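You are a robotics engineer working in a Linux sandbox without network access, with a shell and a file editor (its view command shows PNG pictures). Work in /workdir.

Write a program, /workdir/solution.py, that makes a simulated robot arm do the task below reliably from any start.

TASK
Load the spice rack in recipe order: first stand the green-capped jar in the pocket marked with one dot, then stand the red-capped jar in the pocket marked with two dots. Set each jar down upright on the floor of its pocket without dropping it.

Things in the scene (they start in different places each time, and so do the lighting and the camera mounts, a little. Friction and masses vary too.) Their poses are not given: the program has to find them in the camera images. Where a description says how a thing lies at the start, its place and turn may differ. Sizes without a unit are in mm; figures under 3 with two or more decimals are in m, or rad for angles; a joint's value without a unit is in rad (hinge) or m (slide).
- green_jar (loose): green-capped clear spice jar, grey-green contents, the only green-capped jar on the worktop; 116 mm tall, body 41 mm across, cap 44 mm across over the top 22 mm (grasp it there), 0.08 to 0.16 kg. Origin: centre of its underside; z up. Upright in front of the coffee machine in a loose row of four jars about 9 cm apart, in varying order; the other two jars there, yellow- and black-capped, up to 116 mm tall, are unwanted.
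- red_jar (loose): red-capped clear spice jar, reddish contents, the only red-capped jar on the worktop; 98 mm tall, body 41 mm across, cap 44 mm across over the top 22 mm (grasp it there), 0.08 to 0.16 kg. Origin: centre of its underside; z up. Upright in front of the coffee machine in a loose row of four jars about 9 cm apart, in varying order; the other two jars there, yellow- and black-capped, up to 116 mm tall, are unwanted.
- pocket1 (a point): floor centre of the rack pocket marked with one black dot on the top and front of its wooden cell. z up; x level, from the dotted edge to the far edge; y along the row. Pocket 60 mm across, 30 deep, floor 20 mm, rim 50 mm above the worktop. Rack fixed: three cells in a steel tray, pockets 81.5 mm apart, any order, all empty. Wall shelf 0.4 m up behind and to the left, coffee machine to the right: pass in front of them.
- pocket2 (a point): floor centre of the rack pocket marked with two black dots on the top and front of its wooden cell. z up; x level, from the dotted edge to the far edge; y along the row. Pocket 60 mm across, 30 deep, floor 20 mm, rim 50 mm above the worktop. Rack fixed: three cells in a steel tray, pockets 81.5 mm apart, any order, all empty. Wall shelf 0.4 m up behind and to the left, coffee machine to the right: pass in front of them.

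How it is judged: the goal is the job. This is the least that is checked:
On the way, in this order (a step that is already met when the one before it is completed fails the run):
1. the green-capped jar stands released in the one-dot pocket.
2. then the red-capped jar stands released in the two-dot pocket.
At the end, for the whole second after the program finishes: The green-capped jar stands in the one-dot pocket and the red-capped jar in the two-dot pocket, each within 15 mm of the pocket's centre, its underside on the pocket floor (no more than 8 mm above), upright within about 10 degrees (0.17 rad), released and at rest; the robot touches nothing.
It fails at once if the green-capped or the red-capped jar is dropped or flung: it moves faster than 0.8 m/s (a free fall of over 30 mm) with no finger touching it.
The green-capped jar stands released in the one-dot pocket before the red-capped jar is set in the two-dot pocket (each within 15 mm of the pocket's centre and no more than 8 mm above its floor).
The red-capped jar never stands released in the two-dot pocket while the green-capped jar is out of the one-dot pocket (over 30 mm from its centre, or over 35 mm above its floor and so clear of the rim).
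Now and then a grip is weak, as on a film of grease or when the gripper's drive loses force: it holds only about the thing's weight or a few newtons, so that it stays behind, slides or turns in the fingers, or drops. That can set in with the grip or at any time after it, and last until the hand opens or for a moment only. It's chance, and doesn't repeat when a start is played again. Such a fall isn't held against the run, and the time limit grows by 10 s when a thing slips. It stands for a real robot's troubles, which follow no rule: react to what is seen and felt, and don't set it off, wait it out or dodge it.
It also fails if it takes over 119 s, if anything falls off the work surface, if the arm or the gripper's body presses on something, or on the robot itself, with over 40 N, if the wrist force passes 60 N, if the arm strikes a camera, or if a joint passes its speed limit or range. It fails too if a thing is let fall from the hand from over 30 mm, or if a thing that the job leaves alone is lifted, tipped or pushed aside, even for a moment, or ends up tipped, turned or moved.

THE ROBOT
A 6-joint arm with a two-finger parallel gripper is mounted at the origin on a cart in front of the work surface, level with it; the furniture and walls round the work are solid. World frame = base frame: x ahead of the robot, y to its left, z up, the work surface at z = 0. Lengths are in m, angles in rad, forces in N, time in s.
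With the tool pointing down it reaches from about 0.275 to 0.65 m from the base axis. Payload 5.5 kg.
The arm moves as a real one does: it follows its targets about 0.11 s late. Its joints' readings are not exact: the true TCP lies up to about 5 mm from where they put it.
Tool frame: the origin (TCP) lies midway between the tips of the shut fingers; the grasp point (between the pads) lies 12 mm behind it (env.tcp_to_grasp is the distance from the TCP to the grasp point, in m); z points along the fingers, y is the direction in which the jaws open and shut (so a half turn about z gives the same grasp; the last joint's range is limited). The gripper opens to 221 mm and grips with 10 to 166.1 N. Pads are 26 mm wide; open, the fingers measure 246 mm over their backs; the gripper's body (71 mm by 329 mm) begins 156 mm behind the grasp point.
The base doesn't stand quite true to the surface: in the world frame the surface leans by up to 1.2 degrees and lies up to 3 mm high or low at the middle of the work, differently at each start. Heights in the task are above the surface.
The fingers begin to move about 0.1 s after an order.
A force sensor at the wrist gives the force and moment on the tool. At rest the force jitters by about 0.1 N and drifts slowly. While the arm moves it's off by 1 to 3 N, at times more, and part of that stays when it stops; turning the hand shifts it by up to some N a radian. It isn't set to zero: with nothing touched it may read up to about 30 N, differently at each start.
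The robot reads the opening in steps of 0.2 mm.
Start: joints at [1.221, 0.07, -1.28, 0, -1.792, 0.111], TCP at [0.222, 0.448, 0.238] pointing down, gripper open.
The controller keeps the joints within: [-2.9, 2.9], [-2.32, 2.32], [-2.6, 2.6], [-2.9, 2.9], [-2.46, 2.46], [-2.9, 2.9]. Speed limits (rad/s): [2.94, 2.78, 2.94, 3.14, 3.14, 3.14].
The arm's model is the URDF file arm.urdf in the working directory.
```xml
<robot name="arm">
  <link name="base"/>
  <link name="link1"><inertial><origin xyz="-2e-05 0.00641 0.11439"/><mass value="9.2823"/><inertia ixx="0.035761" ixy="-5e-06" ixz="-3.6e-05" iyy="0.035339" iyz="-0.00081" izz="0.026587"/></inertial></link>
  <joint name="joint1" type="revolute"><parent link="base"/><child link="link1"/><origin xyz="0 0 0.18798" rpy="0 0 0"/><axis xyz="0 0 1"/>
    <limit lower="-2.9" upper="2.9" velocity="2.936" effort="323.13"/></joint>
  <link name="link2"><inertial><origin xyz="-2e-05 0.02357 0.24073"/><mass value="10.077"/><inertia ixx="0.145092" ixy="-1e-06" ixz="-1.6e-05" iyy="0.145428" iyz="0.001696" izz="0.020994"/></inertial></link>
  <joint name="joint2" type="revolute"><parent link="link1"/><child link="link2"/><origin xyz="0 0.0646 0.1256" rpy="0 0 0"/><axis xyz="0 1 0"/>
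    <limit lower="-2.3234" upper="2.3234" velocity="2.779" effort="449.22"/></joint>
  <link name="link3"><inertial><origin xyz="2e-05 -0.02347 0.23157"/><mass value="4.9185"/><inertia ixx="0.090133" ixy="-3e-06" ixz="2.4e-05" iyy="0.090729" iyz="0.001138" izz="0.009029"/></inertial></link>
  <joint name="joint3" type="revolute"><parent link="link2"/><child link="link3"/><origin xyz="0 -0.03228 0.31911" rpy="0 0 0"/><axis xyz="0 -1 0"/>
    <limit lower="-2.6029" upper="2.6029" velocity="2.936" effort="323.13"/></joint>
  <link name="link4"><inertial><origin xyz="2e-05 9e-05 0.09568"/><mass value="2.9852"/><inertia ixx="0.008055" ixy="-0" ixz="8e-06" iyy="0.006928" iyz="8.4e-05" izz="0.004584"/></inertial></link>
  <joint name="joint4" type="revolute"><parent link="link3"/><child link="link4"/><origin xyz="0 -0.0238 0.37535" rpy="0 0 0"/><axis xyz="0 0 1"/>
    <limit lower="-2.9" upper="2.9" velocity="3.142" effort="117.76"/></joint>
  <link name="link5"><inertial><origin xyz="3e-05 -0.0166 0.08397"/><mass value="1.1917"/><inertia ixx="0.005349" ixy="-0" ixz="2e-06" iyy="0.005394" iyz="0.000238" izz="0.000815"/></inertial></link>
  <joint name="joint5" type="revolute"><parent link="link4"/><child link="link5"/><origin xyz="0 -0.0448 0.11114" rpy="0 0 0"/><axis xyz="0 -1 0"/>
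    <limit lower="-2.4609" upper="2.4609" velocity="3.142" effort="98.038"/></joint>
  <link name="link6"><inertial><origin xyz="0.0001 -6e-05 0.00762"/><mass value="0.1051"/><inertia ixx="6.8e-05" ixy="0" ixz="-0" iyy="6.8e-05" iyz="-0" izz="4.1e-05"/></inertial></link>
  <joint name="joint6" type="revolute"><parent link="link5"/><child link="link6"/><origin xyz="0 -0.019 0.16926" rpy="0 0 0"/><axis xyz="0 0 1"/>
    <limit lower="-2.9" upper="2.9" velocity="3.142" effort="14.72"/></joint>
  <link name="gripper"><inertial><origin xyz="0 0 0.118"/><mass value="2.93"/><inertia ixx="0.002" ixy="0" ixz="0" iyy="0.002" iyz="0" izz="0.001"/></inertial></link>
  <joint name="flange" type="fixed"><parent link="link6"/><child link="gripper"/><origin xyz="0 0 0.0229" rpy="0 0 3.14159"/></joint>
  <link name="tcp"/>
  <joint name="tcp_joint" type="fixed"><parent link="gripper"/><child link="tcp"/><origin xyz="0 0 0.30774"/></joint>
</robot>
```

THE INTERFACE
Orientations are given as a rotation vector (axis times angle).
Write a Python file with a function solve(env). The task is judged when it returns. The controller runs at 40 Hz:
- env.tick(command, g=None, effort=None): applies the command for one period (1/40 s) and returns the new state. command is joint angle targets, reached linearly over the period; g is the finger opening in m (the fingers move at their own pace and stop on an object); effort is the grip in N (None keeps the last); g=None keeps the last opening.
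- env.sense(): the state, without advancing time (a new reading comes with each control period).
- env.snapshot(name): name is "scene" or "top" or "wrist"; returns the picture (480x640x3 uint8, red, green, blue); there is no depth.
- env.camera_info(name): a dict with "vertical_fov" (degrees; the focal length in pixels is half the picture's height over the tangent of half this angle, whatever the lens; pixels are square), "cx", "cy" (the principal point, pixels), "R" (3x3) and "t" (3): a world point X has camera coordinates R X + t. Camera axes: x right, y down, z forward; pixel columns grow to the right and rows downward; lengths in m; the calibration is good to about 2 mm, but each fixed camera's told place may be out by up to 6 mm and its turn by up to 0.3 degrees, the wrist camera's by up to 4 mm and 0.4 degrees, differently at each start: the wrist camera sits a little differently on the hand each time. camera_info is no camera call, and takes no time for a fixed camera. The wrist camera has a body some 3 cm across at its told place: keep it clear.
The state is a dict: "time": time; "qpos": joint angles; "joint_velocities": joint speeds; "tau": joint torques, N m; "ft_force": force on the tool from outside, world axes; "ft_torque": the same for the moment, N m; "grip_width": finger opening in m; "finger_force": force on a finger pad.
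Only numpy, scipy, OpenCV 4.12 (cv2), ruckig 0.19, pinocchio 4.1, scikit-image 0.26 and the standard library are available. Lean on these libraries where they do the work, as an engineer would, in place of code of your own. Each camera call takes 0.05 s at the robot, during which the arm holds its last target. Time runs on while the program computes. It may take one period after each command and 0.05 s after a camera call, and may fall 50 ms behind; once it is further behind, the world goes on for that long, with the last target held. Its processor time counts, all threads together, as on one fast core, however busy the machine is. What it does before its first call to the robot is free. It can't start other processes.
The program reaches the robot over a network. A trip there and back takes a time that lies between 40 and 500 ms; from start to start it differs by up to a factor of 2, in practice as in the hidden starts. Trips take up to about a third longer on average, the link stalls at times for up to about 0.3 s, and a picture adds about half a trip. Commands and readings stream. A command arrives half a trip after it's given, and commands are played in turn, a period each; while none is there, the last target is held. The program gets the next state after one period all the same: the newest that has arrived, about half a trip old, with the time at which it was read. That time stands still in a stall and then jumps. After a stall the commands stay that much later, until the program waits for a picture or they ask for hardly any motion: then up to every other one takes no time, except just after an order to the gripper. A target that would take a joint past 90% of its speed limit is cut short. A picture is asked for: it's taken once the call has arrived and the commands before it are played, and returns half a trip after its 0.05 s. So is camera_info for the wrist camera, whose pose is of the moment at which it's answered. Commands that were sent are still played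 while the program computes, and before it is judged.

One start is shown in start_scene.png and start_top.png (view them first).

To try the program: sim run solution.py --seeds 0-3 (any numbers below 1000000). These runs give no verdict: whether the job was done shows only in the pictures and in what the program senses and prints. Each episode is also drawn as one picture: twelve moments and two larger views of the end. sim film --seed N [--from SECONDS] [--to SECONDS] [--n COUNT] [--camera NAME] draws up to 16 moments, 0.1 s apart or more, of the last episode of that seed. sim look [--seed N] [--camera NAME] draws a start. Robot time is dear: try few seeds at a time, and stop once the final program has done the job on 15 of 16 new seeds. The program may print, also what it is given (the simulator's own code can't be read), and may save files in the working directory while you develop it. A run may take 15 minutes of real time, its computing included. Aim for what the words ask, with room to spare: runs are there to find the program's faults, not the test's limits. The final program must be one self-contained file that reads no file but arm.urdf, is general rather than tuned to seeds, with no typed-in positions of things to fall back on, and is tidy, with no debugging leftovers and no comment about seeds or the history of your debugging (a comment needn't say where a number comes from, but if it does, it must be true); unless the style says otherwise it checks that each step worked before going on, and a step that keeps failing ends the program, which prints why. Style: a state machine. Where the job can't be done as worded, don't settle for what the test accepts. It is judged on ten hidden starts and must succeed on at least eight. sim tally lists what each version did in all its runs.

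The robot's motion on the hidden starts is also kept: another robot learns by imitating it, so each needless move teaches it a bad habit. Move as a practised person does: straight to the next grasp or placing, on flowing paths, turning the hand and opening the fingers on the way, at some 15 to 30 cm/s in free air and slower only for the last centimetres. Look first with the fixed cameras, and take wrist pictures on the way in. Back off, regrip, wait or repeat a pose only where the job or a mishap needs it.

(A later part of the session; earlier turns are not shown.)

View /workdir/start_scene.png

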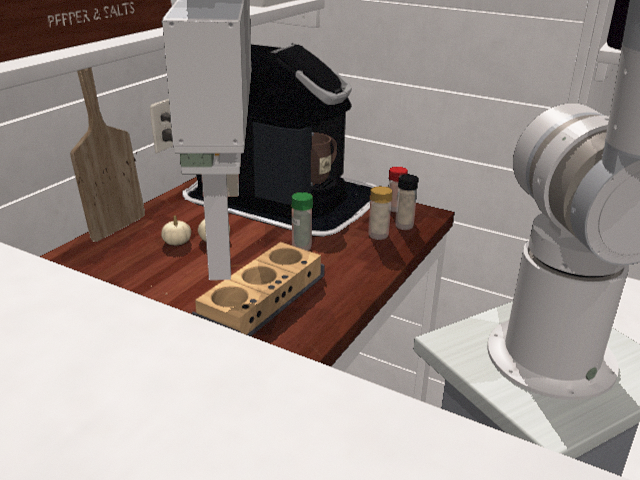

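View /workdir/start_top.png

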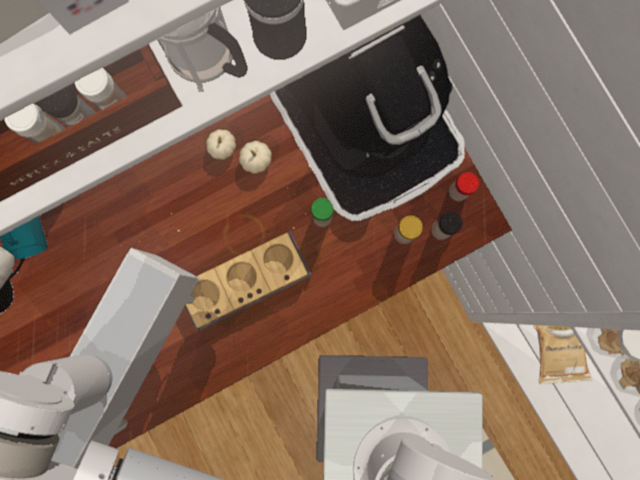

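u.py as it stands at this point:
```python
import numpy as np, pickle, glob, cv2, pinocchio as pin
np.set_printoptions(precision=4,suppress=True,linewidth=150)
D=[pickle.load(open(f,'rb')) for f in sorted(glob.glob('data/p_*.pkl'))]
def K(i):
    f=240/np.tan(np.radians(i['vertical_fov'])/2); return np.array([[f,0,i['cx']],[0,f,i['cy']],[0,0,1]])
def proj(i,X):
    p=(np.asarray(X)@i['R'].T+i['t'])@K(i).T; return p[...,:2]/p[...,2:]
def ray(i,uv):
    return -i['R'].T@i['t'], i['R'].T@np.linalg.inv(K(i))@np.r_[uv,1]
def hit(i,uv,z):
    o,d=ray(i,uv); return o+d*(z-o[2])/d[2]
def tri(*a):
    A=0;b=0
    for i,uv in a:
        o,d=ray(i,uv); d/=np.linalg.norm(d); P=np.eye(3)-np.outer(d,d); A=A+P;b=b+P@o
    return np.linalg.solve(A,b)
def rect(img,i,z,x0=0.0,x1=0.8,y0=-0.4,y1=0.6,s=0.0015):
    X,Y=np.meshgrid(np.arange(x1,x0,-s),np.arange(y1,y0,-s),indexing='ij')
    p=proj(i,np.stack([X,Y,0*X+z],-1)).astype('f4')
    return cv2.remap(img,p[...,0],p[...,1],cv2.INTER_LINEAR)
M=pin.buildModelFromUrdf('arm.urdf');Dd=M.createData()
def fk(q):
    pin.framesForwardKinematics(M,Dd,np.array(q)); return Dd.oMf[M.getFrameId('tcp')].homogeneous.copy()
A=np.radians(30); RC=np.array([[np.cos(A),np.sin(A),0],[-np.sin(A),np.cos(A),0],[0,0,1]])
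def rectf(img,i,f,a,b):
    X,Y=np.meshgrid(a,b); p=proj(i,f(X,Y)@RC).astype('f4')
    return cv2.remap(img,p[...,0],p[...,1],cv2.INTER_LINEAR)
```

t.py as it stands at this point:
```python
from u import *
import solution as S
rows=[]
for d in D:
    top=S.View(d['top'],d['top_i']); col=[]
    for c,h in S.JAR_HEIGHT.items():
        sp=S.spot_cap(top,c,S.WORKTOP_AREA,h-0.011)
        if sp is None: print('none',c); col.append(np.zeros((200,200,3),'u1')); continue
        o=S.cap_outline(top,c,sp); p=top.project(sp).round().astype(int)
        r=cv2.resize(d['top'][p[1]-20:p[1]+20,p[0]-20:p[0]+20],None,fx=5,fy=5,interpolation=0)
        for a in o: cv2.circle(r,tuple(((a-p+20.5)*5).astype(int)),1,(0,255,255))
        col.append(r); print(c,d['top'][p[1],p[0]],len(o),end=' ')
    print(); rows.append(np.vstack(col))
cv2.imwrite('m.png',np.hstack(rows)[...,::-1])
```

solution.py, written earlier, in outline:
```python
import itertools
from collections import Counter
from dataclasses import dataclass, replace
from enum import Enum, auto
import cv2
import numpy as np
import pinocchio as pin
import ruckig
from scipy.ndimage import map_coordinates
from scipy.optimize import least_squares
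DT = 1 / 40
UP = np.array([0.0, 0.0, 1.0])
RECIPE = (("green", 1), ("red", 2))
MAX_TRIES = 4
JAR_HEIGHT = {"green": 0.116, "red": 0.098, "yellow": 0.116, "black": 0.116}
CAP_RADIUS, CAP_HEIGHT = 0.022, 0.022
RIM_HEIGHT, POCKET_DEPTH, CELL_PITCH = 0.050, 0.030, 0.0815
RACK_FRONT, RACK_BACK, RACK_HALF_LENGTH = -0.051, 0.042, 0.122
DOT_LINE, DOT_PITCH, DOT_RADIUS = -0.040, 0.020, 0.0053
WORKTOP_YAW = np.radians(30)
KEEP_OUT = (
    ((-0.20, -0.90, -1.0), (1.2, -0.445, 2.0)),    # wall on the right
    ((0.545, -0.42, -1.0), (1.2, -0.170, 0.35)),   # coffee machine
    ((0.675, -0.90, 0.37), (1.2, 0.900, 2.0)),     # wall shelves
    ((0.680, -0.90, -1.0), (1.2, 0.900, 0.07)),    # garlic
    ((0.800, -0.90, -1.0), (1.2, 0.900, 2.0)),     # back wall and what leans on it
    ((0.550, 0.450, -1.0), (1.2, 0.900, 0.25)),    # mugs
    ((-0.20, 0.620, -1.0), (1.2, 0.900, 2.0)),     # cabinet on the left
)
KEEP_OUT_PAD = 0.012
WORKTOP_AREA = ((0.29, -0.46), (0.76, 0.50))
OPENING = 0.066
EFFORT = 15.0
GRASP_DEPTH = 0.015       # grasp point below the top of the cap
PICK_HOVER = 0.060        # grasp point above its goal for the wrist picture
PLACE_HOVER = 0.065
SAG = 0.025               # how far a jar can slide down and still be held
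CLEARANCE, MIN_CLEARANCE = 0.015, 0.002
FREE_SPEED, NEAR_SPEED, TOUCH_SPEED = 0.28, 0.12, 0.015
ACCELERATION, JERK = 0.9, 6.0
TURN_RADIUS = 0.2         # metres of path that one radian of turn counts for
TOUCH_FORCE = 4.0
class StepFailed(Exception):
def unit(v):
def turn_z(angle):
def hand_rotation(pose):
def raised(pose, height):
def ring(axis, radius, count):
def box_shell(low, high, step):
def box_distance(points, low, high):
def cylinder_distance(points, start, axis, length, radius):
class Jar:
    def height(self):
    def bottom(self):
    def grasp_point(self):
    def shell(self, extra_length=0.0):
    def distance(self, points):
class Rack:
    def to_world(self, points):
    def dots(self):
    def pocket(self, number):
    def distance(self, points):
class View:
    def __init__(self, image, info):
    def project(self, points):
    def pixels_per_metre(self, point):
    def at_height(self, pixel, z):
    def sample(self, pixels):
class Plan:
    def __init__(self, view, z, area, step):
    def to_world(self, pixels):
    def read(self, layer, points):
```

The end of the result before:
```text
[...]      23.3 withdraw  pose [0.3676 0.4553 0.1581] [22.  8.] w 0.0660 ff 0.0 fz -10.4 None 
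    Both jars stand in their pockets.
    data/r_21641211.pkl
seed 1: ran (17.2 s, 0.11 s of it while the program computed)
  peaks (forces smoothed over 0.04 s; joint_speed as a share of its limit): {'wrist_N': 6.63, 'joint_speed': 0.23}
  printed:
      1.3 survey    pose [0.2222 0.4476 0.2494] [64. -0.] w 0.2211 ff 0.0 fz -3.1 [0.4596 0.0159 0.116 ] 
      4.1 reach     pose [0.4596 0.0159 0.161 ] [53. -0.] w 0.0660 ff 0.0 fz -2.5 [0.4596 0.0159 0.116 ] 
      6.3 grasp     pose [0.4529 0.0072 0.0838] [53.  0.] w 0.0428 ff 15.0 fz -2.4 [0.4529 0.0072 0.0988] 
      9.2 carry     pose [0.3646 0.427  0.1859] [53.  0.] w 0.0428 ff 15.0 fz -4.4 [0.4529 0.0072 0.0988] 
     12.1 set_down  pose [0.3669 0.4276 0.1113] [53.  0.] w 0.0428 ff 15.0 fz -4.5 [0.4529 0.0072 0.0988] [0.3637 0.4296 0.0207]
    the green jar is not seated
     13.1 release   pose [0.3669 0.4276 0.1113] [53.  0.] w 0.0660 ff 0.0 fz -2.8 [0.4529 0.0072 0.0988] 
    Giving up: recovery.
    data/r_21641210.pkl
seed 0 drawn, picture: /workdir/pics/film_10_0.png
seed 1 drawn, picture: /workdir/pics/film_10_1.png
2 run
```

```bash
cd /workdir; cat > v.py <<'E'
from u import *
import solution as S, sys
def load(f): return pickle.load(open(f,'rb'))
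def mk(v):
    w=S.View.__new__(S.View); w.image,w.R,w.t,w.K=v['image'],v['R'],v['t'],v['K']; w.focal=w.K[0,0]; w.eye=-w.R.T@w.t; return w
def grid(im,n):
    im=im+[0*im[0]]*(-len(im)%n); return np.vstack([np.hstack(im[k:k+n]) for k in range(0,len(im),n)])[...,::-1]
if __name__=='__main__':
    im=[]
    for f in sys.argv[1:]:
        for v in load(f)['views']:
            if v['st']!='survey':
                i=v['image'].copy(); cv2.putText(i,v['st']+' %.1f'%v['state']['time'],(10,460),0,0.8,(255,255,0),2); im.append(i)
    cv2.imwrite('m.png',grid(im,3 if len(im)<10 else 4))
E
python v.py data/r_21641211.pkl data/r_21641210.pkl
```

View /workdir/m.png

View /workdir/pics/film_10_0.png

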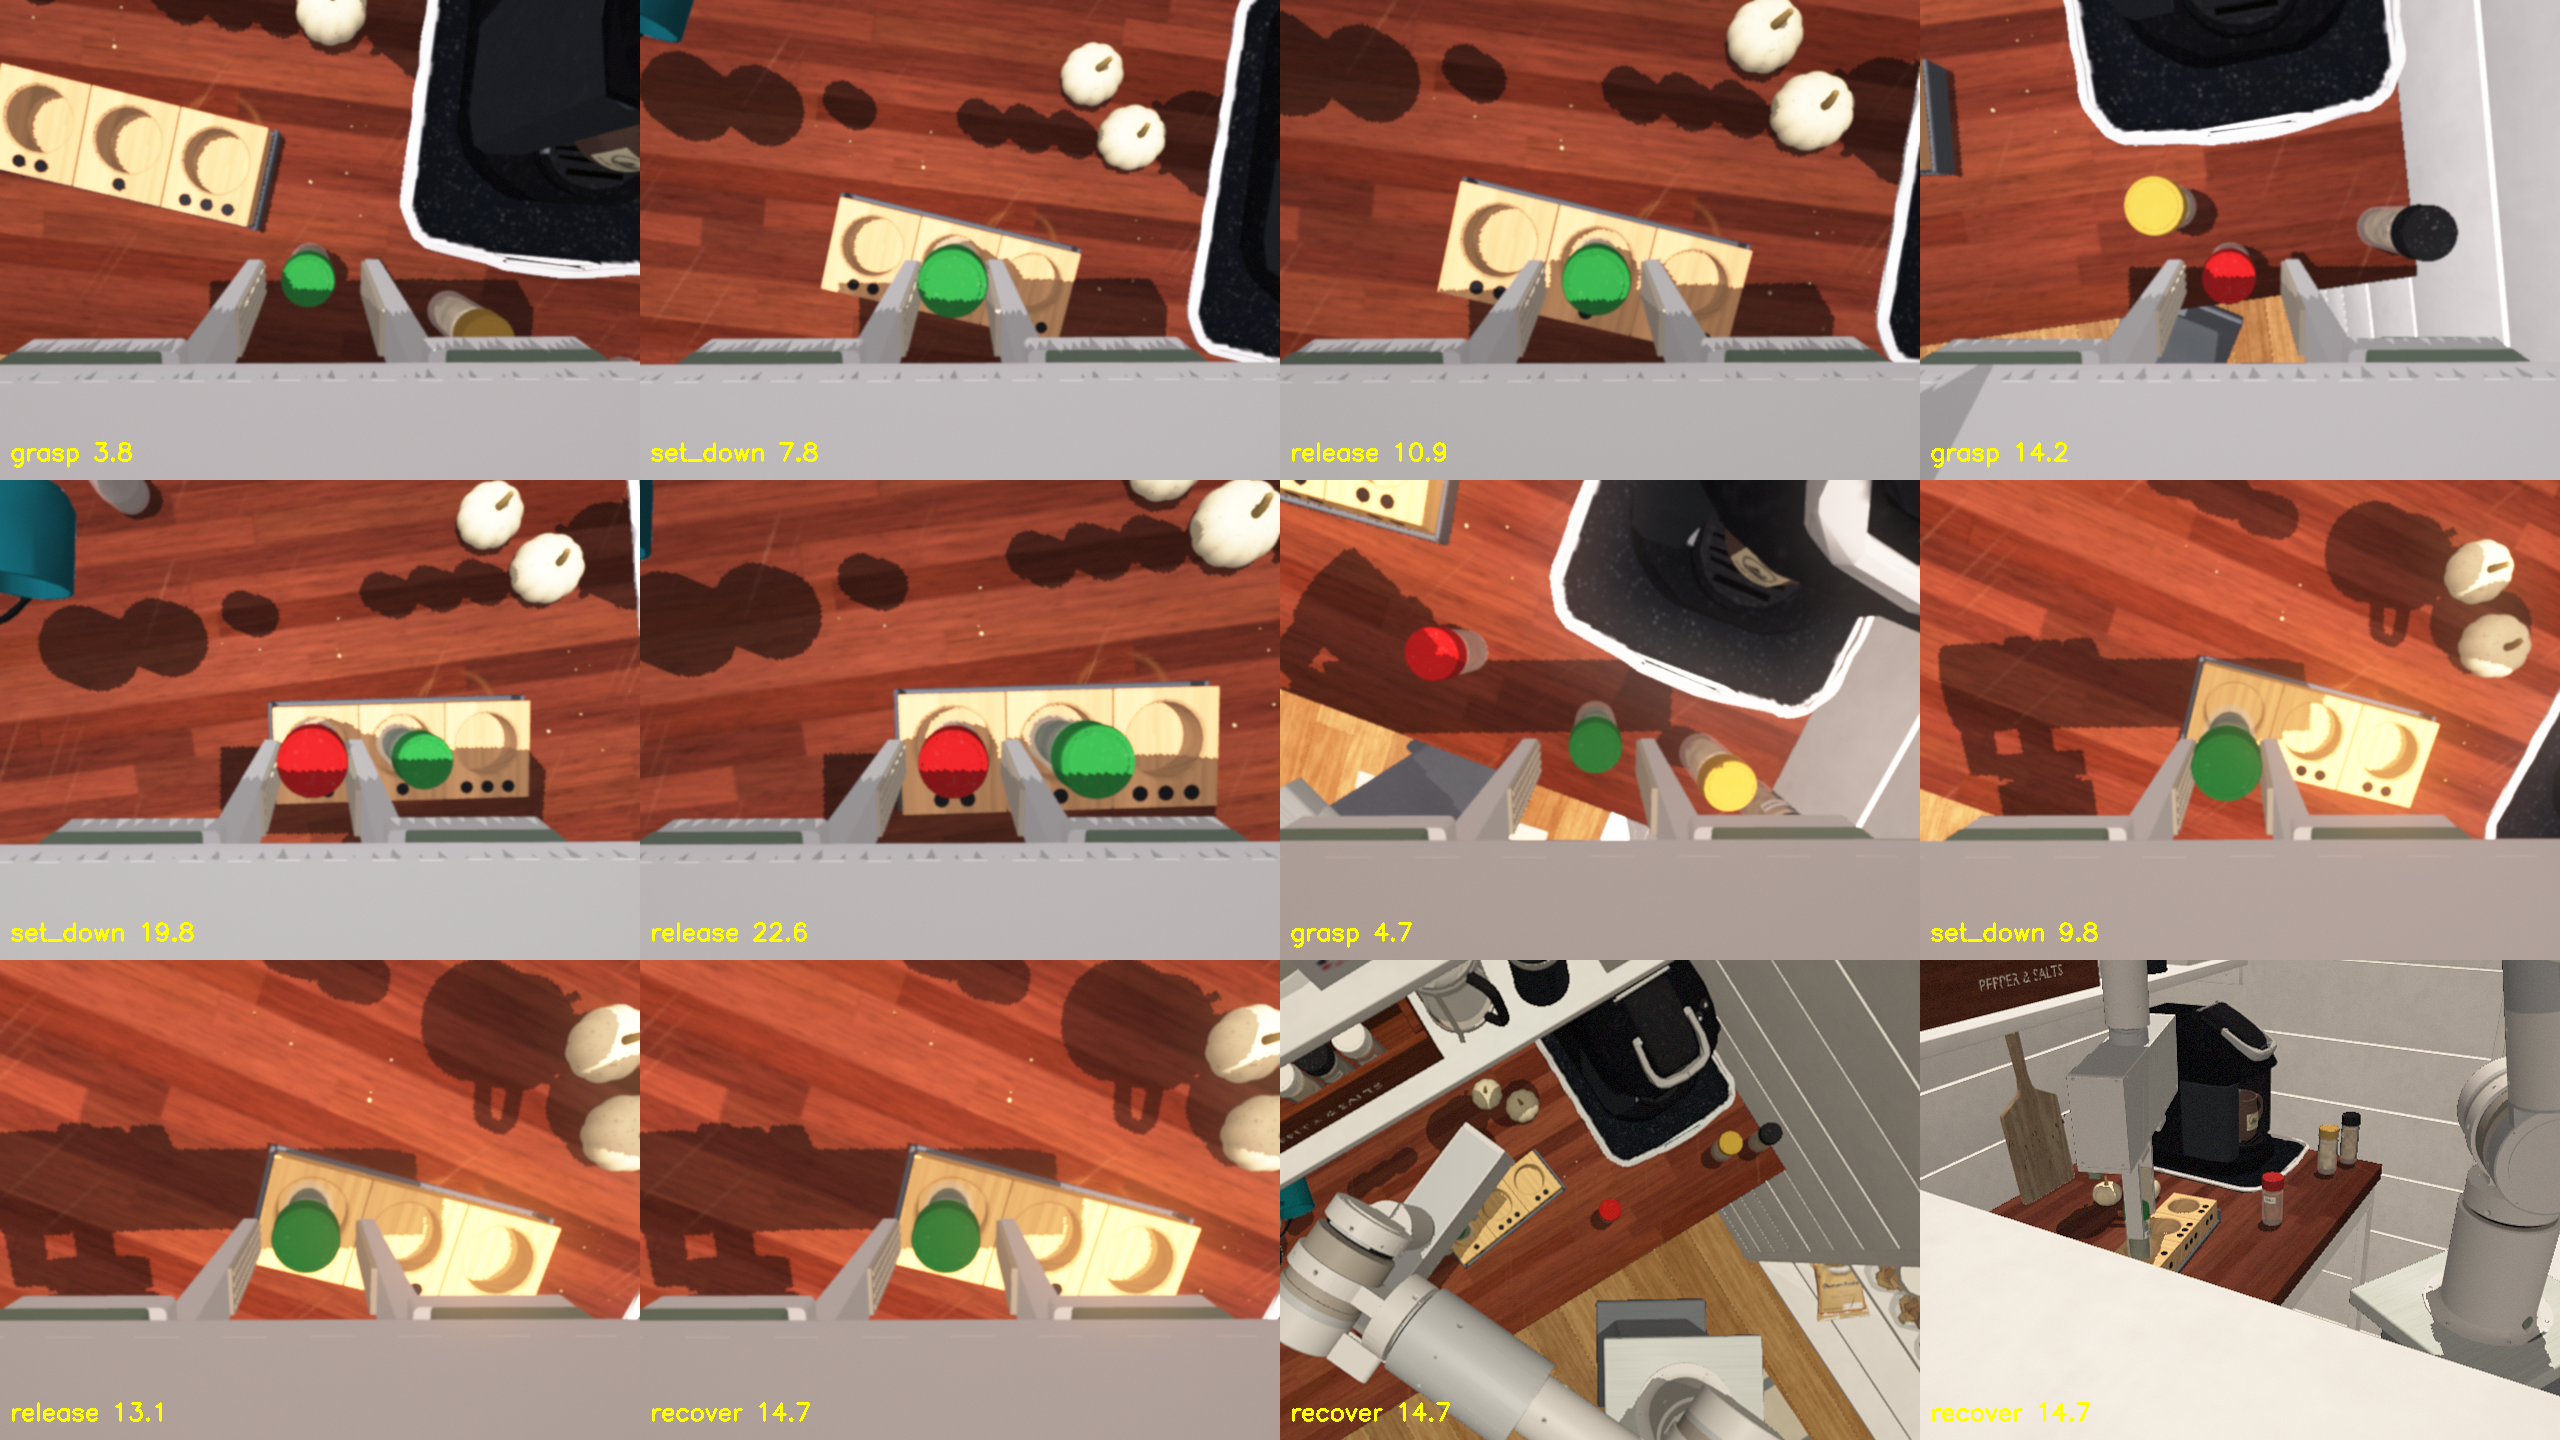

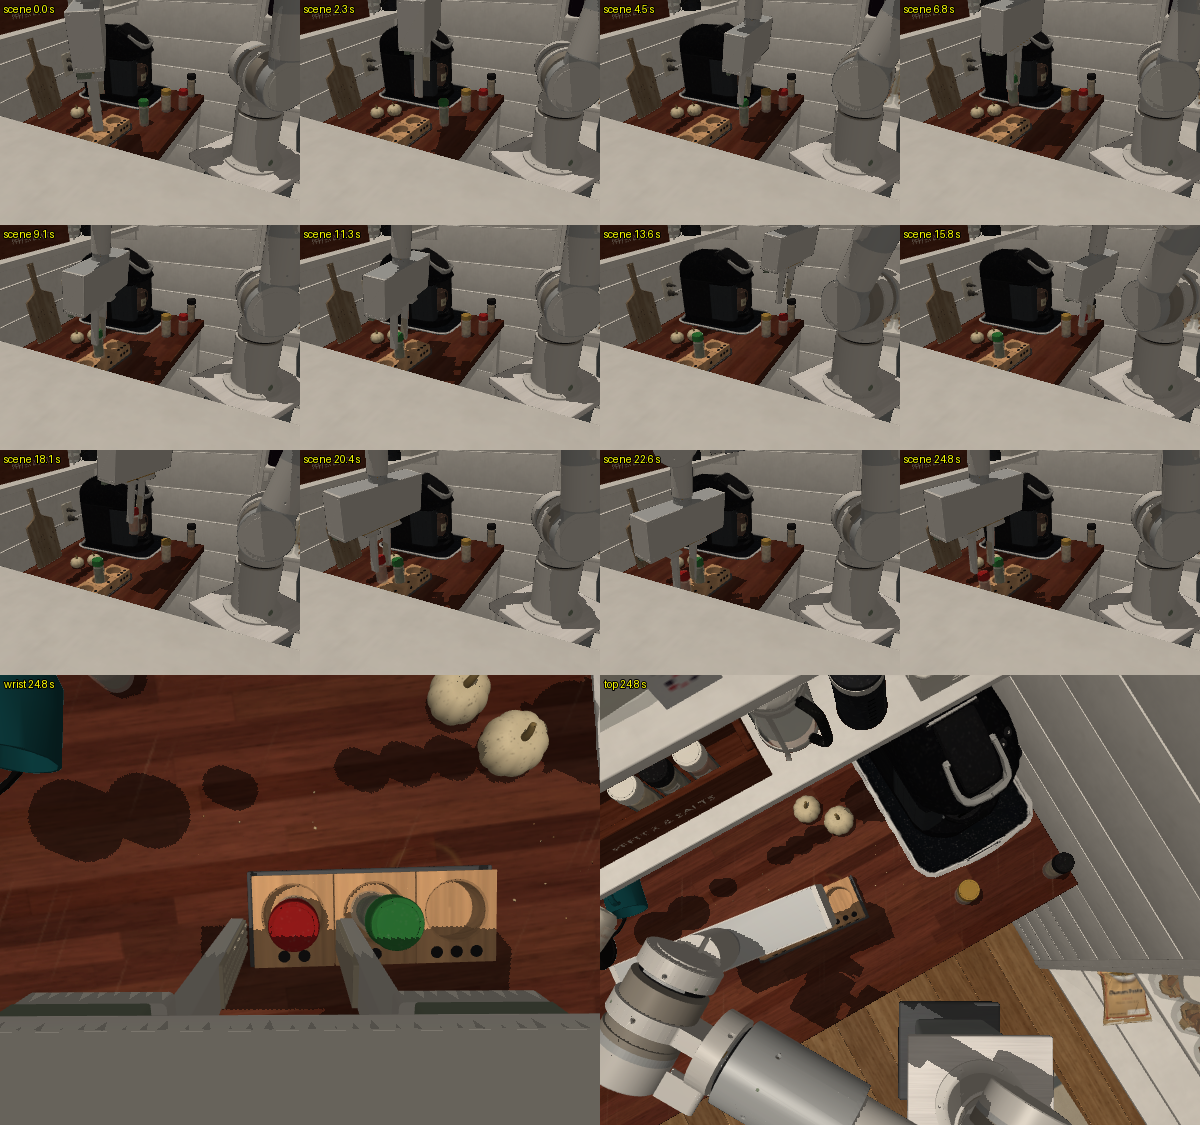

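```bash
cd /workdir; cat > t.py <<'E'
from v import *
from scipy.optimize import least_squares
import matplotlib; 
E
python t.py 2>&1 | tail -1; cat > t.py <<'E'
from v import *
from scipy.optimize import least_squares
im=[]
for f,items in [('data/r_21641211.pkl',[(4,'green',1),(6,'green',1),(7,'green',1),(7,'red',2)]),('data/r_21641210.pkl',[(4,'green',1)])]:
    L=load(f);V=[mk(v) for v in L['views']]
    rack=S.find_rack(V[:2])
    R=[S.refine_rack(v,rack) for v in V]
    for r in R: print(r and (r.origin,r.yaw))
    for k,c,n in items:
        v=V[k]; r=R[k] or R[k-1]; top=r.pocket(n)+S.JAR_HEIGHT[c]*S.UP
        sp=S.spot_cap(v,c,S.area_round(top,.05),top[2]-.011); o=S.cap_outline(v,c,sp)
        def e(p):
            S.CAP_RADIUS=p[2]; return S.outline_error(v,o,np.r_[p[:2],top[2]],S.UP)
        ft=least_squares(e,np.r_[top[:2],.022],loss='soft_l1',f_scale=.3,x_scale=.001); print(k,c,ft.x-np.r_[top[:2],0],np.median(abs(ft.fun)))
        p=v.project(sp).round().astype(int)
        i=cv2.resize(v.image[p[1]-50:p[1]+50,p[0]-50:p[0]+50],None,fx=4,fy=4,interpolation=0)
        for a in o: cv2.circle(i,tuple(((a-p+50.5)*4).astype(int)),1,(0,255,255))
        rim=np.r_[ft.x[:2],top[2]]+S.ring(S.UP,ft.x[2],100)
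        for a in v.project(np.vstack([rim,rim-.022*S.UP])): i[tuple(((a-p+50.5)*4).astype(int)[::-1])]=255
        im.append(i); S.CAP_RADIUS=.022
    k=S.Kinematics(.0115)
    for j,(n,a,t) in enumerate(L['states']):
        if n=='set_down':
            for p,q,s in L['ticks'][a:L['states'][j+1][1]+8:3]: print('%.2f %.4f %.4f'%(s['time'],p[2],k.pose(s['qpos'])[2]),s['ft_force'],s['grip_width'])
cv2.imwrite('m.png',grid(im,5))
E
python t.py
```

View /workdir/m.png

```text
ModuleNotFoundError: No module named 'matplotlib'
(array([0.4129, 0.3867, 0.052 ]), np.float64(0.4128459674434265))
(array([0.4031, 0.3803, 0.0543]), np.float64(0.41968855714473663))
(array([0.4006, 0.3831, 0.0583]), np.float64(0.422850126802324))
(array([0.4015, 0.3828, 0.0546]), np.float64(0.425490798465478))
None
None
(array([0.4028, 0.3825, 0.0536]), np.float64(0.4250097705306985))
(array([0.4028, 0.3809, 0.0512]), np.float64(0.4239793380195909))
4 green [0.0038 0.0008 0.0209] 0.19990930439797694
6 green [0.0026 0.0015 0.0209] 0.27976710297477325
7 green [0.0025 0.002  0.0211] 0.3331195744115405
7 red [0.001  0.0004 0.0211] 0.2036256033008783
7.31 0.1860 0.2077 [  7.3228   7.6107 -10.3972] 0.042769999999999996
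7.37 0.1860 0.1993 [  6.8198   6.8716 -13.1503] 0.042769999999999996
7.82 0.1859 0.1849 [  6.2522   6.7375 -12.9776] 0.042769999999999996
7.89 0.1845 0.1854 [  6.413    6.7252 -12.5137] 0.042769999999999996
7.97 0.1806 0.1858 [  5.9938   6.4135 -12.6527] 0.042769999999999996
8.05 0.1754 0.1860 [  6.1381   6.6427 -12.72  ] 0.042769999999999996
8.13 0.1703 0.1861 [  5.8731   5.9623 -13.4628] 0.042769999999999996
8.21 0.1652 0.1863 [  6.3624   7.5714 -10.5359] 0.042769999999999996
8.28 0.1580 0.1837 [  7.7142   7.1748 -11.3085] 0.042769999999999996
8.36 0.1492 0.1780 [  6.0448   5.0744 -12.254 ] 0.042769999999999996
8.43 0.1403 0.1720 [  4.4369   5.2383 -13.1219] 0.042769999999999996
8.50 0.1325 0.1673 [  4.9044   5.9483 -12.4265] 0.042769999999999996
8.57 0.1282 0.1617 [  5.7851   6.0276 -12.2067] 0.042769999999999996
8.65 0.1269 0.1541 [  6.197    4.8779 -12.7552] 0.042769999999999996
8.72 0.1258 0.1452 [  7.2629   6.6647 -11.9662] 0.042769999999999996
8.79 0.1247 0.1374 [  7.1561   6.6057 -13.8408] 0.042769999999999996
8.88 0.1236 0.1298 [  5.6732   6.2153 -15.0275] 0.042769999999999996
8.94 0.1225 0.1277 [  5.2661   5.7204 -14.1755] 0.042769999999999996
9.01 0.1214 0.1270 [  6.0883   6.2839 -12.4259] 0.042769999999999996
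9.10 0.1203 0.1265 [  5.9248   6.4508 -12.2642] 0.042769999999999996
9.18 0.1192 0.1252 [  6.1559   6.3169 -12.2859] 0.042769999999999996
9.23 0.1181 0.1241 [  5.9317   6.4989 -12.757 ] 0.042769999999999996
9.32 0.1170 0.1223 [  6.302    6.4942 -12.5974] 0.042769999999999996
9.40 0.1159 0.1209 [  5.7389   6.3844 -12.3005] 0.042769999999999996
9.45 0.1152 0.1201 [  6.053    6.4818 -12.4228] 0.042769999999999996
9.56 0.1152 0.1185 [  6.3322   6.3735 -12.7328] 0.042769999999999996
9.63 0.1152 0.1174 [  6.6323   6.2801 -12.6811] 0.042769999999999996
9.69 0.1152 0.1167 [  6.1503   6.111  -12.8587] 0.042769999999999996
9.77 0.1152 0.1161 [  6.0326   6.4895 -12.527 ] 0.042769999999999996
9.86 0.1152 0.1153 [  5.8915   6.2569 -12.7565] 0.042769999999999996
9.93 0.1152 0.1151 [  6.1373   6.2665 -12.7213] 0.042769999999999996
10.01 0.1152 0.1151 [  6.0581   6.3302 -12.426 ] 0.042769999999999996
10.07 0.1152 0.1151 [  6.0747   6.2081 -12.3893] 0.042769999999999996
10.15 0.1152 0.1151 [  6.0978   6.2906 -12.5104] 0.042769999999999996
10.22 0.1152 0.1151 [  6.0466   6.3398 -12.4069] 0.042769999999999996
10.30 0.1152 0.1151 [  6.0825   6.2275 -12.3961] 0.042769999999999996
19.32 0.1680 0.1984 [  7.1008   4.3449 -14.7639] 0.042769999999999996
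19.38 0.1680 0.1881 [  6.5139   4.7341 -15.9063] 0.042769999999999996
19.85 0.1679 0.1686 [  6.9539   5.3269 -12.504 ] 0.042769999999999996
19.92 0.1664 0.1687 [  7.09     5.3519 -12.354 ] 0.042769999999999996
20.01 0.1621 0.1688 [  7.1188   5.5635 -12.3165] 0.042769999999999996
20.09 0.1560 0.1688 [  7.0706   5.4822 -12.5089] 0.042769999999999996
20.16 0.1498 0.1686 [  7.2597   5.4036 -11.7354] 0.042769999999999996
20.23 0.1435 0.1675 [  7.1872   5.6182 -11.5536] 0.042769999999999996
20.31 0.1359 0.1642 [  8.6576   6.4862 -11.1431] 0.042769999999999996
20.39 0.1271 0.1575 [  7.618    6.1861 -11.8272] 0.042769999999999996
20.45 0.1181 0.1522 [  6.0572   5.7081 -12.8737] 0.042769999999999996
20.53 0.1103 0.1450 [  5.8609   4.3404 -12.162 ] 0.042769999999999996
20.62 0.1061 0.1376 [  7.291    5.0845 -12.0603] 0.042769999999999996
20.68 0.1047 0.1317 [  7.6922   5.7965 -12.4614] 0.042769999999999996
20.76 0.1036 0.1230 [  6.4316   5.7035 -14.015 ] 0.042769999999999996
20.84 0.1024 0.1142 [  7.0729   5.6084 -13.0526] 0.042769999999999996
20.92 0.1013 0.1079 [  6.5465   4.7801 -15.2165] 0.042769999999999996
20.97 0.1002 0.1056 [  7.3273   4.5797 -14.505 ] 0.042769999999999996
21.07 0.0991 0.1041 [  7.367    5.2869 -12.5425] 0.042769999999999996
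21.13 0.0979 0.1037 [  7.351    5.9757 -12.0123] 0.042769999999999996
21.22 0.0968 0.1026 [  7.7119   5.3024 -11.8114] 0.042769999999999996
21.27 0.0957 0.1017 [  7.4359   5.6029 -12.0818] 0.042769999999999996
21.35 0.0946 0.1002 [  7.1043   5.4548 -12.1721] 0.042769999999999996
21.43 0.0934 0.0987 [  7.1261   5.6915 -12.4273] 0.042769999999999996
21.51 0.0931 0.0975 [  6.9326   5.7525 -12.7822] 0.042769999999999996
21.59 0.0931 0.0962 [  7.1152   5.6707 -12.6873] 0.042769999999999996
21.66 0.0931 0.0952 [  7.1789   5.785  -12.6894] 0.042769999999999996
21.74 0.0931 0.0939 [  7.2805   5.7462 -12.6049] 0.042769999999999996
21.82 0.0931 0.0937 [4.5195 4.0054 6.0969] 0.042769999999999996
21.89 0.0931 0.0937 [3.847  3.2541 6.017 ] 0.042769999999999996
21.94 0.0931 0.0937 [3.8814 3.2664 6.2568] 0.042769999999999996
(array([0.4182, 0.3734, 0.0496]), np.float64(0.654897813296613))
(array([0.4151, 0.3624, 0.0491]), np.float64(0.6627899034501534))
None
(array([0.4141, 0.3655, 0.0507]), np.float64(0.665568183017488))
None
None
(array([0.4183, 0.3734, 0.0492]), np.float64(0.6547851131313368))
(array([0.4324, 0.3634, 0.0421]), np.float64(0.6518038310850486))
4 green [0.0048 0.0066 0.0205] 0.1930541117133373
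9.22 0.1859 0.2181 [-0.9536 -6.0963 -3.4622] 0.042769999999999996
9.30 0.1859 0.2113 [ 1.1225 -4.9336 -2.0048] 0.042769999999999996
9.87 0.1858 0.1850 [ 0.6074 -7.3646 -4.4383] 0.042769999999999996
9.97 0.1841 0.1855 [ 0.3002 -7.3097 -4.8484] 0.042769999999999996
10.04 0.1793 0.1857 [ 0.6763 -7.4408 -4.5703] 0.042769999999999996
10.08 0.1729 0.1857 [ 0.6845 -7.366  -4.5224] 0.042769999999999996
10.18 0.1669 0.1858 [ 0.516  -7.2898 -4.4515] 0.042769999999999996
10.26 0.1613 0.1858 [ 0.6548 -7.4908 -4.395 ] 0.042769999999999996
10.34 0.1541 0.1858 [ 0.4765 -8.5261 -4.289 ] 0.042769999999999996
10.41 0.1453 0.1847 [ 0.9311 -7.2965 -2.2866] 0.042769999999999996
10.48 0.1363 0.1798 [ 1.8442 -7.315  -2.9074] 0.042769999999999996
10.57 0.1286 0.1715 [ 0.5356 -7.1786 -5.6945] 0.042769999999999996
10.63 0.1243 0.1653 [ 0.7166 -7.9301 -5.6363] 0.042769999999999996
10.72 0.1229 0.1578 [ 0.0806 -7.7533 -3.3858] 0.042769999999999996
10.78 0.1218 0.1518 [-0.4022 -5.7472 -3.6551] 0.042769999999999996
10.87 0.1208 0.1409 [-0.8063 -6.9014 -4.0839] 0.042769999999999996
10.93 0.1197 0.1329 [ 0.9367 -6.7242 -4.5482] 0.042769999999999996
10.99 0.1186 0.1272 [ 0.7074 -7.9802 -6.2014] 0.042769999999999996
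11.09 0.1175 0.1227 [-0.0532 -8.0548 -5.6426] 0.042769999999999996
11.16 0.1164 0.1223 [ 0.6313 -7.4964 -4.9888] 0.042769999999999996
11.24 0.1153 0.1221 [ 0.7418 -6.9194 -3.9665] 0.042769999999999996
11.32 0.1142 0.1212 [ 0.5622 -6.5487 -4.1687] 0.042769999999999996
11.39 0.1131 0.1200 [ 0.8057 -7.4769 -4.8152] 0.042769999999999996
11.45 0.1120 0.1190 [ 0.5982 -7.6493 -4.7686] 0.042769999999999996
11.53 0.1113 0.1176 [ 0.6175 -7.7968 -4.5344] 0.042769999999999996
11.61 0.1113 0.1166 [ 0.2254 -7.3045 -4.6994] 0.042769999999999996
11.69 0.1113 0.1154 [ 0.2893 -7.3754 -4.8809] 0.042769999999999996
11.77 0.1113 0.1144 [ 0.6165 -7.2834 -4.3716] 0.042769999999999996
11.83 0.1113 0.1135 [ 0.4593 -7.3998 -4.092 ] 0.042769999999999996
11.91 0.1113 0.1126 [ 0.4342 -7.1771 -4.481 ] 0.042769999999999996
11.98 0.1113 0.1121 [ 0.6517 -7.7102 -4.7955] 0.042769999999999996
12.07 0.1113 0.1121 [ 0.6013 -7.5216 -4.3901] 0.042769999999999996
12.14 0.1113 0.1119 [ 0.5943 -7.2393 -4.5459] 0.042769999999999996
12.21 0.1113 0.1117 [ 0.5908 -7.2702 -4.3852] 0.042769999999999996
12.28 0.1113 0.1115 [ 0.5726 -7.2616 -4.5529] 0.042769999999999996
12.37 0.1113 0.1113 [ 0.4996 -7.4088 -4.5443] 0.042769999999999996
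```

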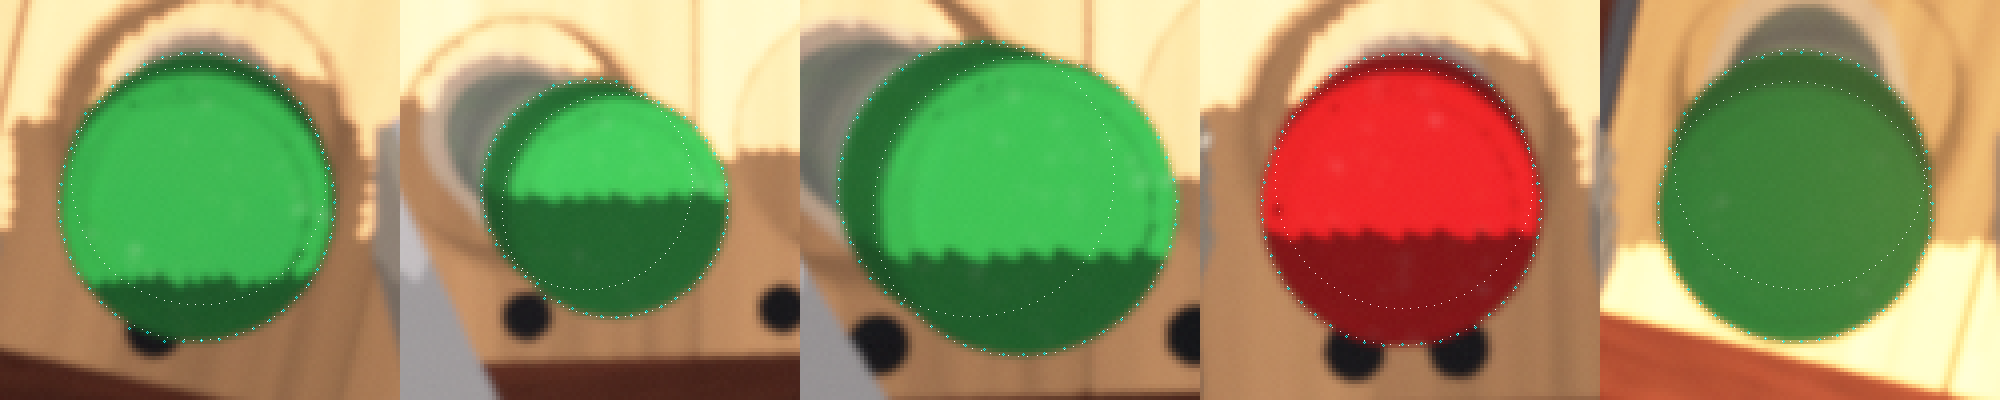

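```bash
cd /workdir; cat > t.py <<'E'
from v import *
L=load('data/r_21641210.pkl'); k=S.Kinematics(.0115); im=[]
for v in L['views'][-2:]:
    w=mk(v); hand=k.forward(v['state']['qpos']); i=cv2.resize(v['image'],None,fx=1.6,fy=1.6)
    def draw(P,c):
        for a in w.project(P): cv2.circle(i,tuple((a*1.6).astype(int)),1,c,-1)
    draw(S.HOUSING@hand.rotation.T+hand.translation,(255,0,255))
    for j,(r,ax,offs) in {1:(.09,2,[0]),2:(.1,1,[-.1,0,.1]),3:(.08,1,[-.08,0,.08]),4:(.06,2,[-.1,0]),5:(.055,1,[-.06,0,.1])}.items():
        m=k.data.oMi[j]; a=m.rotation[:,ax]
        for o in offs: draw(m.translation+o*a+S.ring(a,r,40),(0,255,255) if o else (255,255,0))
    im.append(i)
cv2.imwrite('m.png',grid(im,2))
q=D[0]['s']['qpos']
for P in [(0.448,-0.304,.101),(0.44,-0.372,0.083),(0.386,-0.36,0.083),(0.576,-0.098,0.083)]:
  p=np.array(P)@RC; print(P)
  for t in np.radians([-48,-36,-24,-12,0,8,16,24,32,40,48]):
    poses,c=S.stance_costs(p,S.YAWS,np.full(len(S.YAWS),t),S.PICK_HOVER,[])
    row=''
    for ps,cc in zip(poses,c):
        if np.isinf(cc): row+='.'
        elif k.reaches(q,[S.raised(ps,.06),ps]): row+='O' if cc==0 else 'o'
        else:
            f=k.arm_is_clear; k.arm_is_clear=lambda q:True
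            row+='s' if k.reaches(q,[S.raised(ps,.06),ps]) else 'j'; k.arm_is_clear=f
    print('%4d'%round(np.degrees(t)),row)
E
python t.py
```

View /workdir/m.png

```text
(0.448, -0.304, 0.101)
 -48 ....................................jjjjj
 -36 .....................................oOOj
 -24 .......................................jj
 -12 .........................................
   0 .........................................
   8 .........................................
  16 .........................................
  24 ...............oo........................
  32 ..............oOo........................
  40 .............jjjjo.......................
  48 ............jjjjjj.......................
(0.44, -0.372, 0.083)
 -48 .....................................jj..
 -36 .........................................
 -24 .........................................
 -12 .........................................
   0 .........................................
   8 .........................................
  16 .........................................
  24 .........................................
  32 .........................................
  40 .............j...........................
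  48 .............jj..........................
(0.386, -0.36, 0.083)
 -48 ..................................jjjjj..
 -36 ..................................oOjj...
 -24 ...................................oO....
 -12 .........................................
   0 .........................................
   8 .........................................
  16 .........................................
  24 ...........oO............................
  32 ...........OOo...........................
  40 ..........ojjjj..........................
  48 ..........jjjjj..........................
(0.576, -0.098, 0.083)
 -48 ...................................oOOOjj
 -36 ....................................oOOoo
 -24 ......................................ooo
 -12 .........................................
   0 .........................................
   8 .........................................
  16 ...............o.........................
  24 ..............oooo.......................
  32 .............OOooooo.....................
  40 ............OOOooojoo....................
  48 ...........oOOOjjjjjjo...................
```

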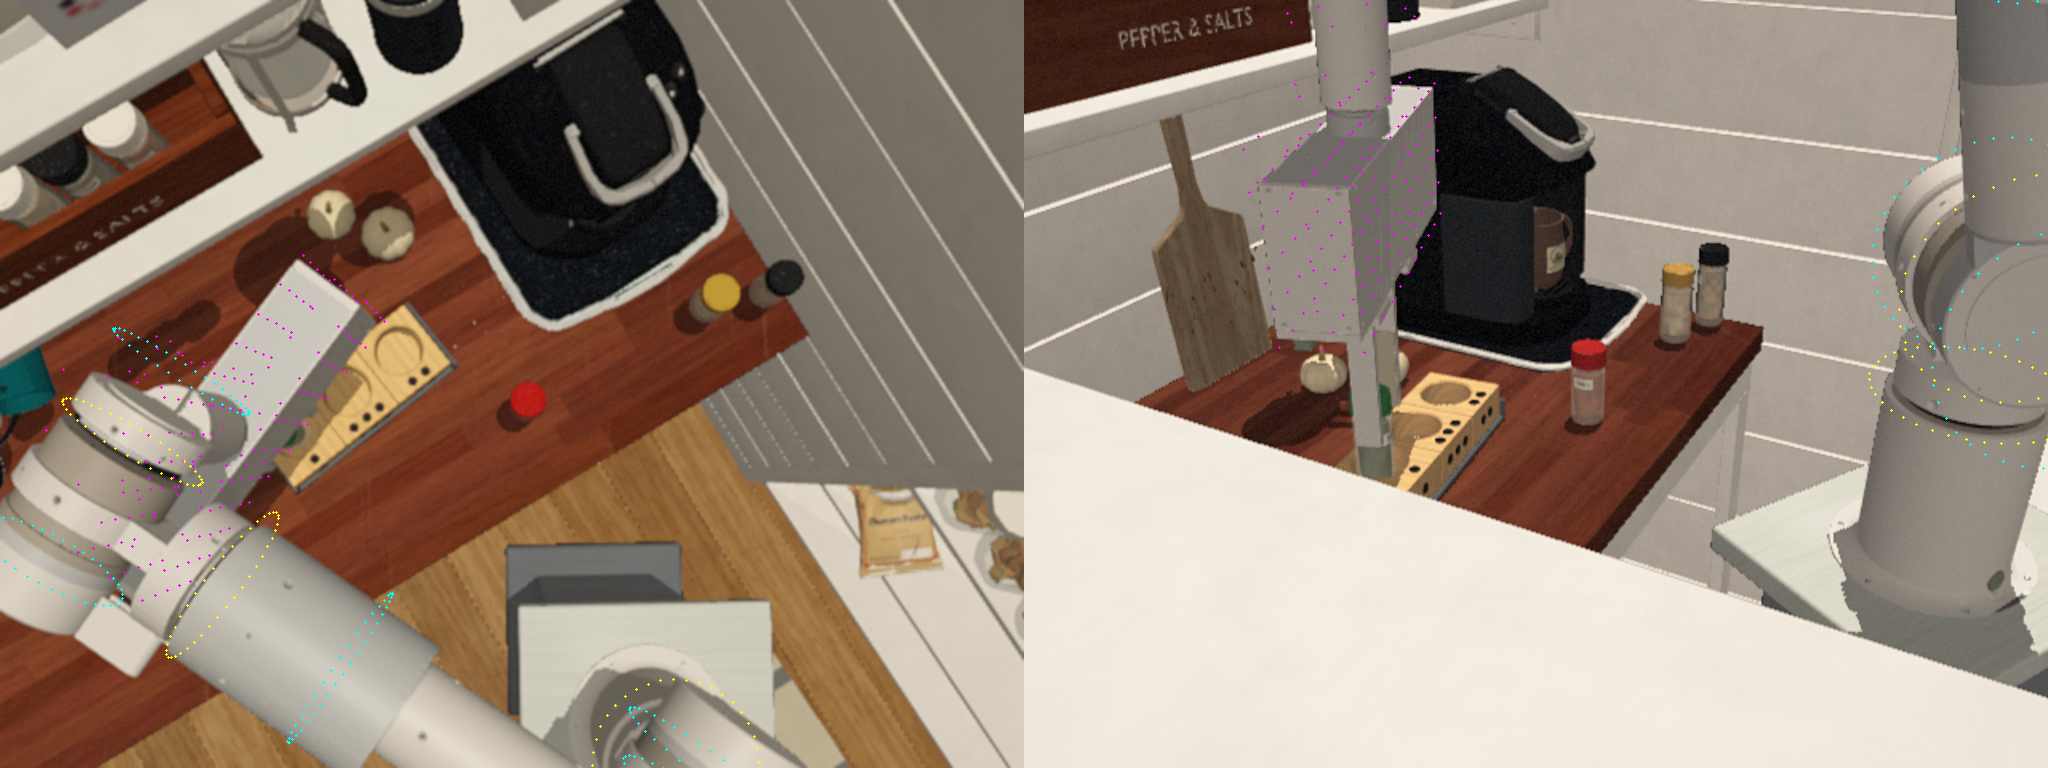

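```bash
cd /workdir; cat > t.py <<'E'
from v import *
from scipy.ndimage import gaussian_filter1d as gf
# wall: plane sweep between the two fixed cameras
for d in D:
    best=[]
    for c in np.arange(-0.42,-0.49,-0.002):
        f=lambda X,Y:np.stack([X,0*X+c,Y],-1)
        a=np.arange(0.22,0.30,0.004);b=np.arange(0.45,0.05,-0.001)
        p=[rectf(d[n],d[n+'_i'],f,a,b).astype(float).mean((1,2)) for n in('top','scene')]
        p=[gf(x,2)-gf(x,15) for x in p]; best.append((np.corrcoef(*p)[0,1],c))
    print(np.array(max(best)),end=' ')
print()
# handle front: triangulate its extreme against u in each view
for d in D:
    out=[]
    f=lambda X,Y:np.stack([X,Y,0*X+0.255],-1)
    a=np.arange(0.50,0.60,0.001);b=np.arange(-0.32,-0.29,0.002)
    p=rectf(d['top'],d['top_i'],f,a,b).astype(float).mean((0,2)); print('%.3f'%a[np.argmax(p>90)],end=' ')
print()
k=S.Kinematics(.0115);q=D[0]['s']['qpos']
import re
S.Kinematics.follow=S.Kinematics.follow
k.model.upperPositionLimit=k.model.upperPositionLimit+0.05
Y=np.radians(np.r_[-45:10:2.,135:190:2.])
for v in (-0.34,-0.36,-0.375,-0.39):
  row=[]
  for u in (0.36,0.40,0.42,0.44,0.46):
    p=np.array([u,v,0.083])@RC;res=[]
    for sg in (1,-1):
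      poses=np.array([[*p,y,np.radians(t)*sg] for y in Y[(Y<1)==(sg>0)] for t in range(20,56,2)])
      c=S.clearance(poses,S.hand_points(.066),[])+S.KEEP_OUT_PAD
      for i in np.argsort(-c):
        if k.reaches(q,[S.raised(poses[i],.06),poses[i]]): res.append('%2.0f(%4.0f,%3.0f)'%(c[i]*1e3,*np.degrees(poses[i,3:])));break
    row.append(' '.join(res))
  print(v,' | '.join(row))
E
python t.py
```

```text
[ 0.4282 -0.434 ] [ 0.4118 -0.446 ] [ 0.8026 -0.444 ] [ 0.4775 -0.448 ] [ 0.4662 -0.44  ] [ 0.8103 -0.434 ] [ 0.7399 -0.446 ] [ 0.7121 -0.446 ] 
0.542 0.540 0.532 0.541 0.534 0.537 0.542 0.536 
-0.34 68( -31, 34) 68( 149,-34) | 52( -23, 36) 52( 157,-36) | 42( -19, 36) 42( 161,-36) | 37( -15, 38) 37( 165,-38) | 29( -11, 40) 29( 169,-40)
-0.36 52( -39, 36) 52( 141,-36) | 42( -25, 36) 42( 155,-36) | 35( -23, 38) 35( 157,-38) | 26( -19, 38) 26( 161,-38) | 20( -15, 40) 20( 165,-40)
-0.375 41( -45, 36) 41( 135,-36) | 33( -31, 38) 33( 149,-38) | 29( -25, 38) 29( 155,-38) | 23( -21, 40) 23( 159,-40) | 15( -17, 42) 15( 163,-42)
-0.39 27( -45, 20) 27( 135,-20) | 21( -39, 44) 21( 141,-44) | 17( -31, 42) 17( 149,-42) | 14( -25, 42) 14( 155,-42) |  6( -21, 42)  6( 159,-42)
```

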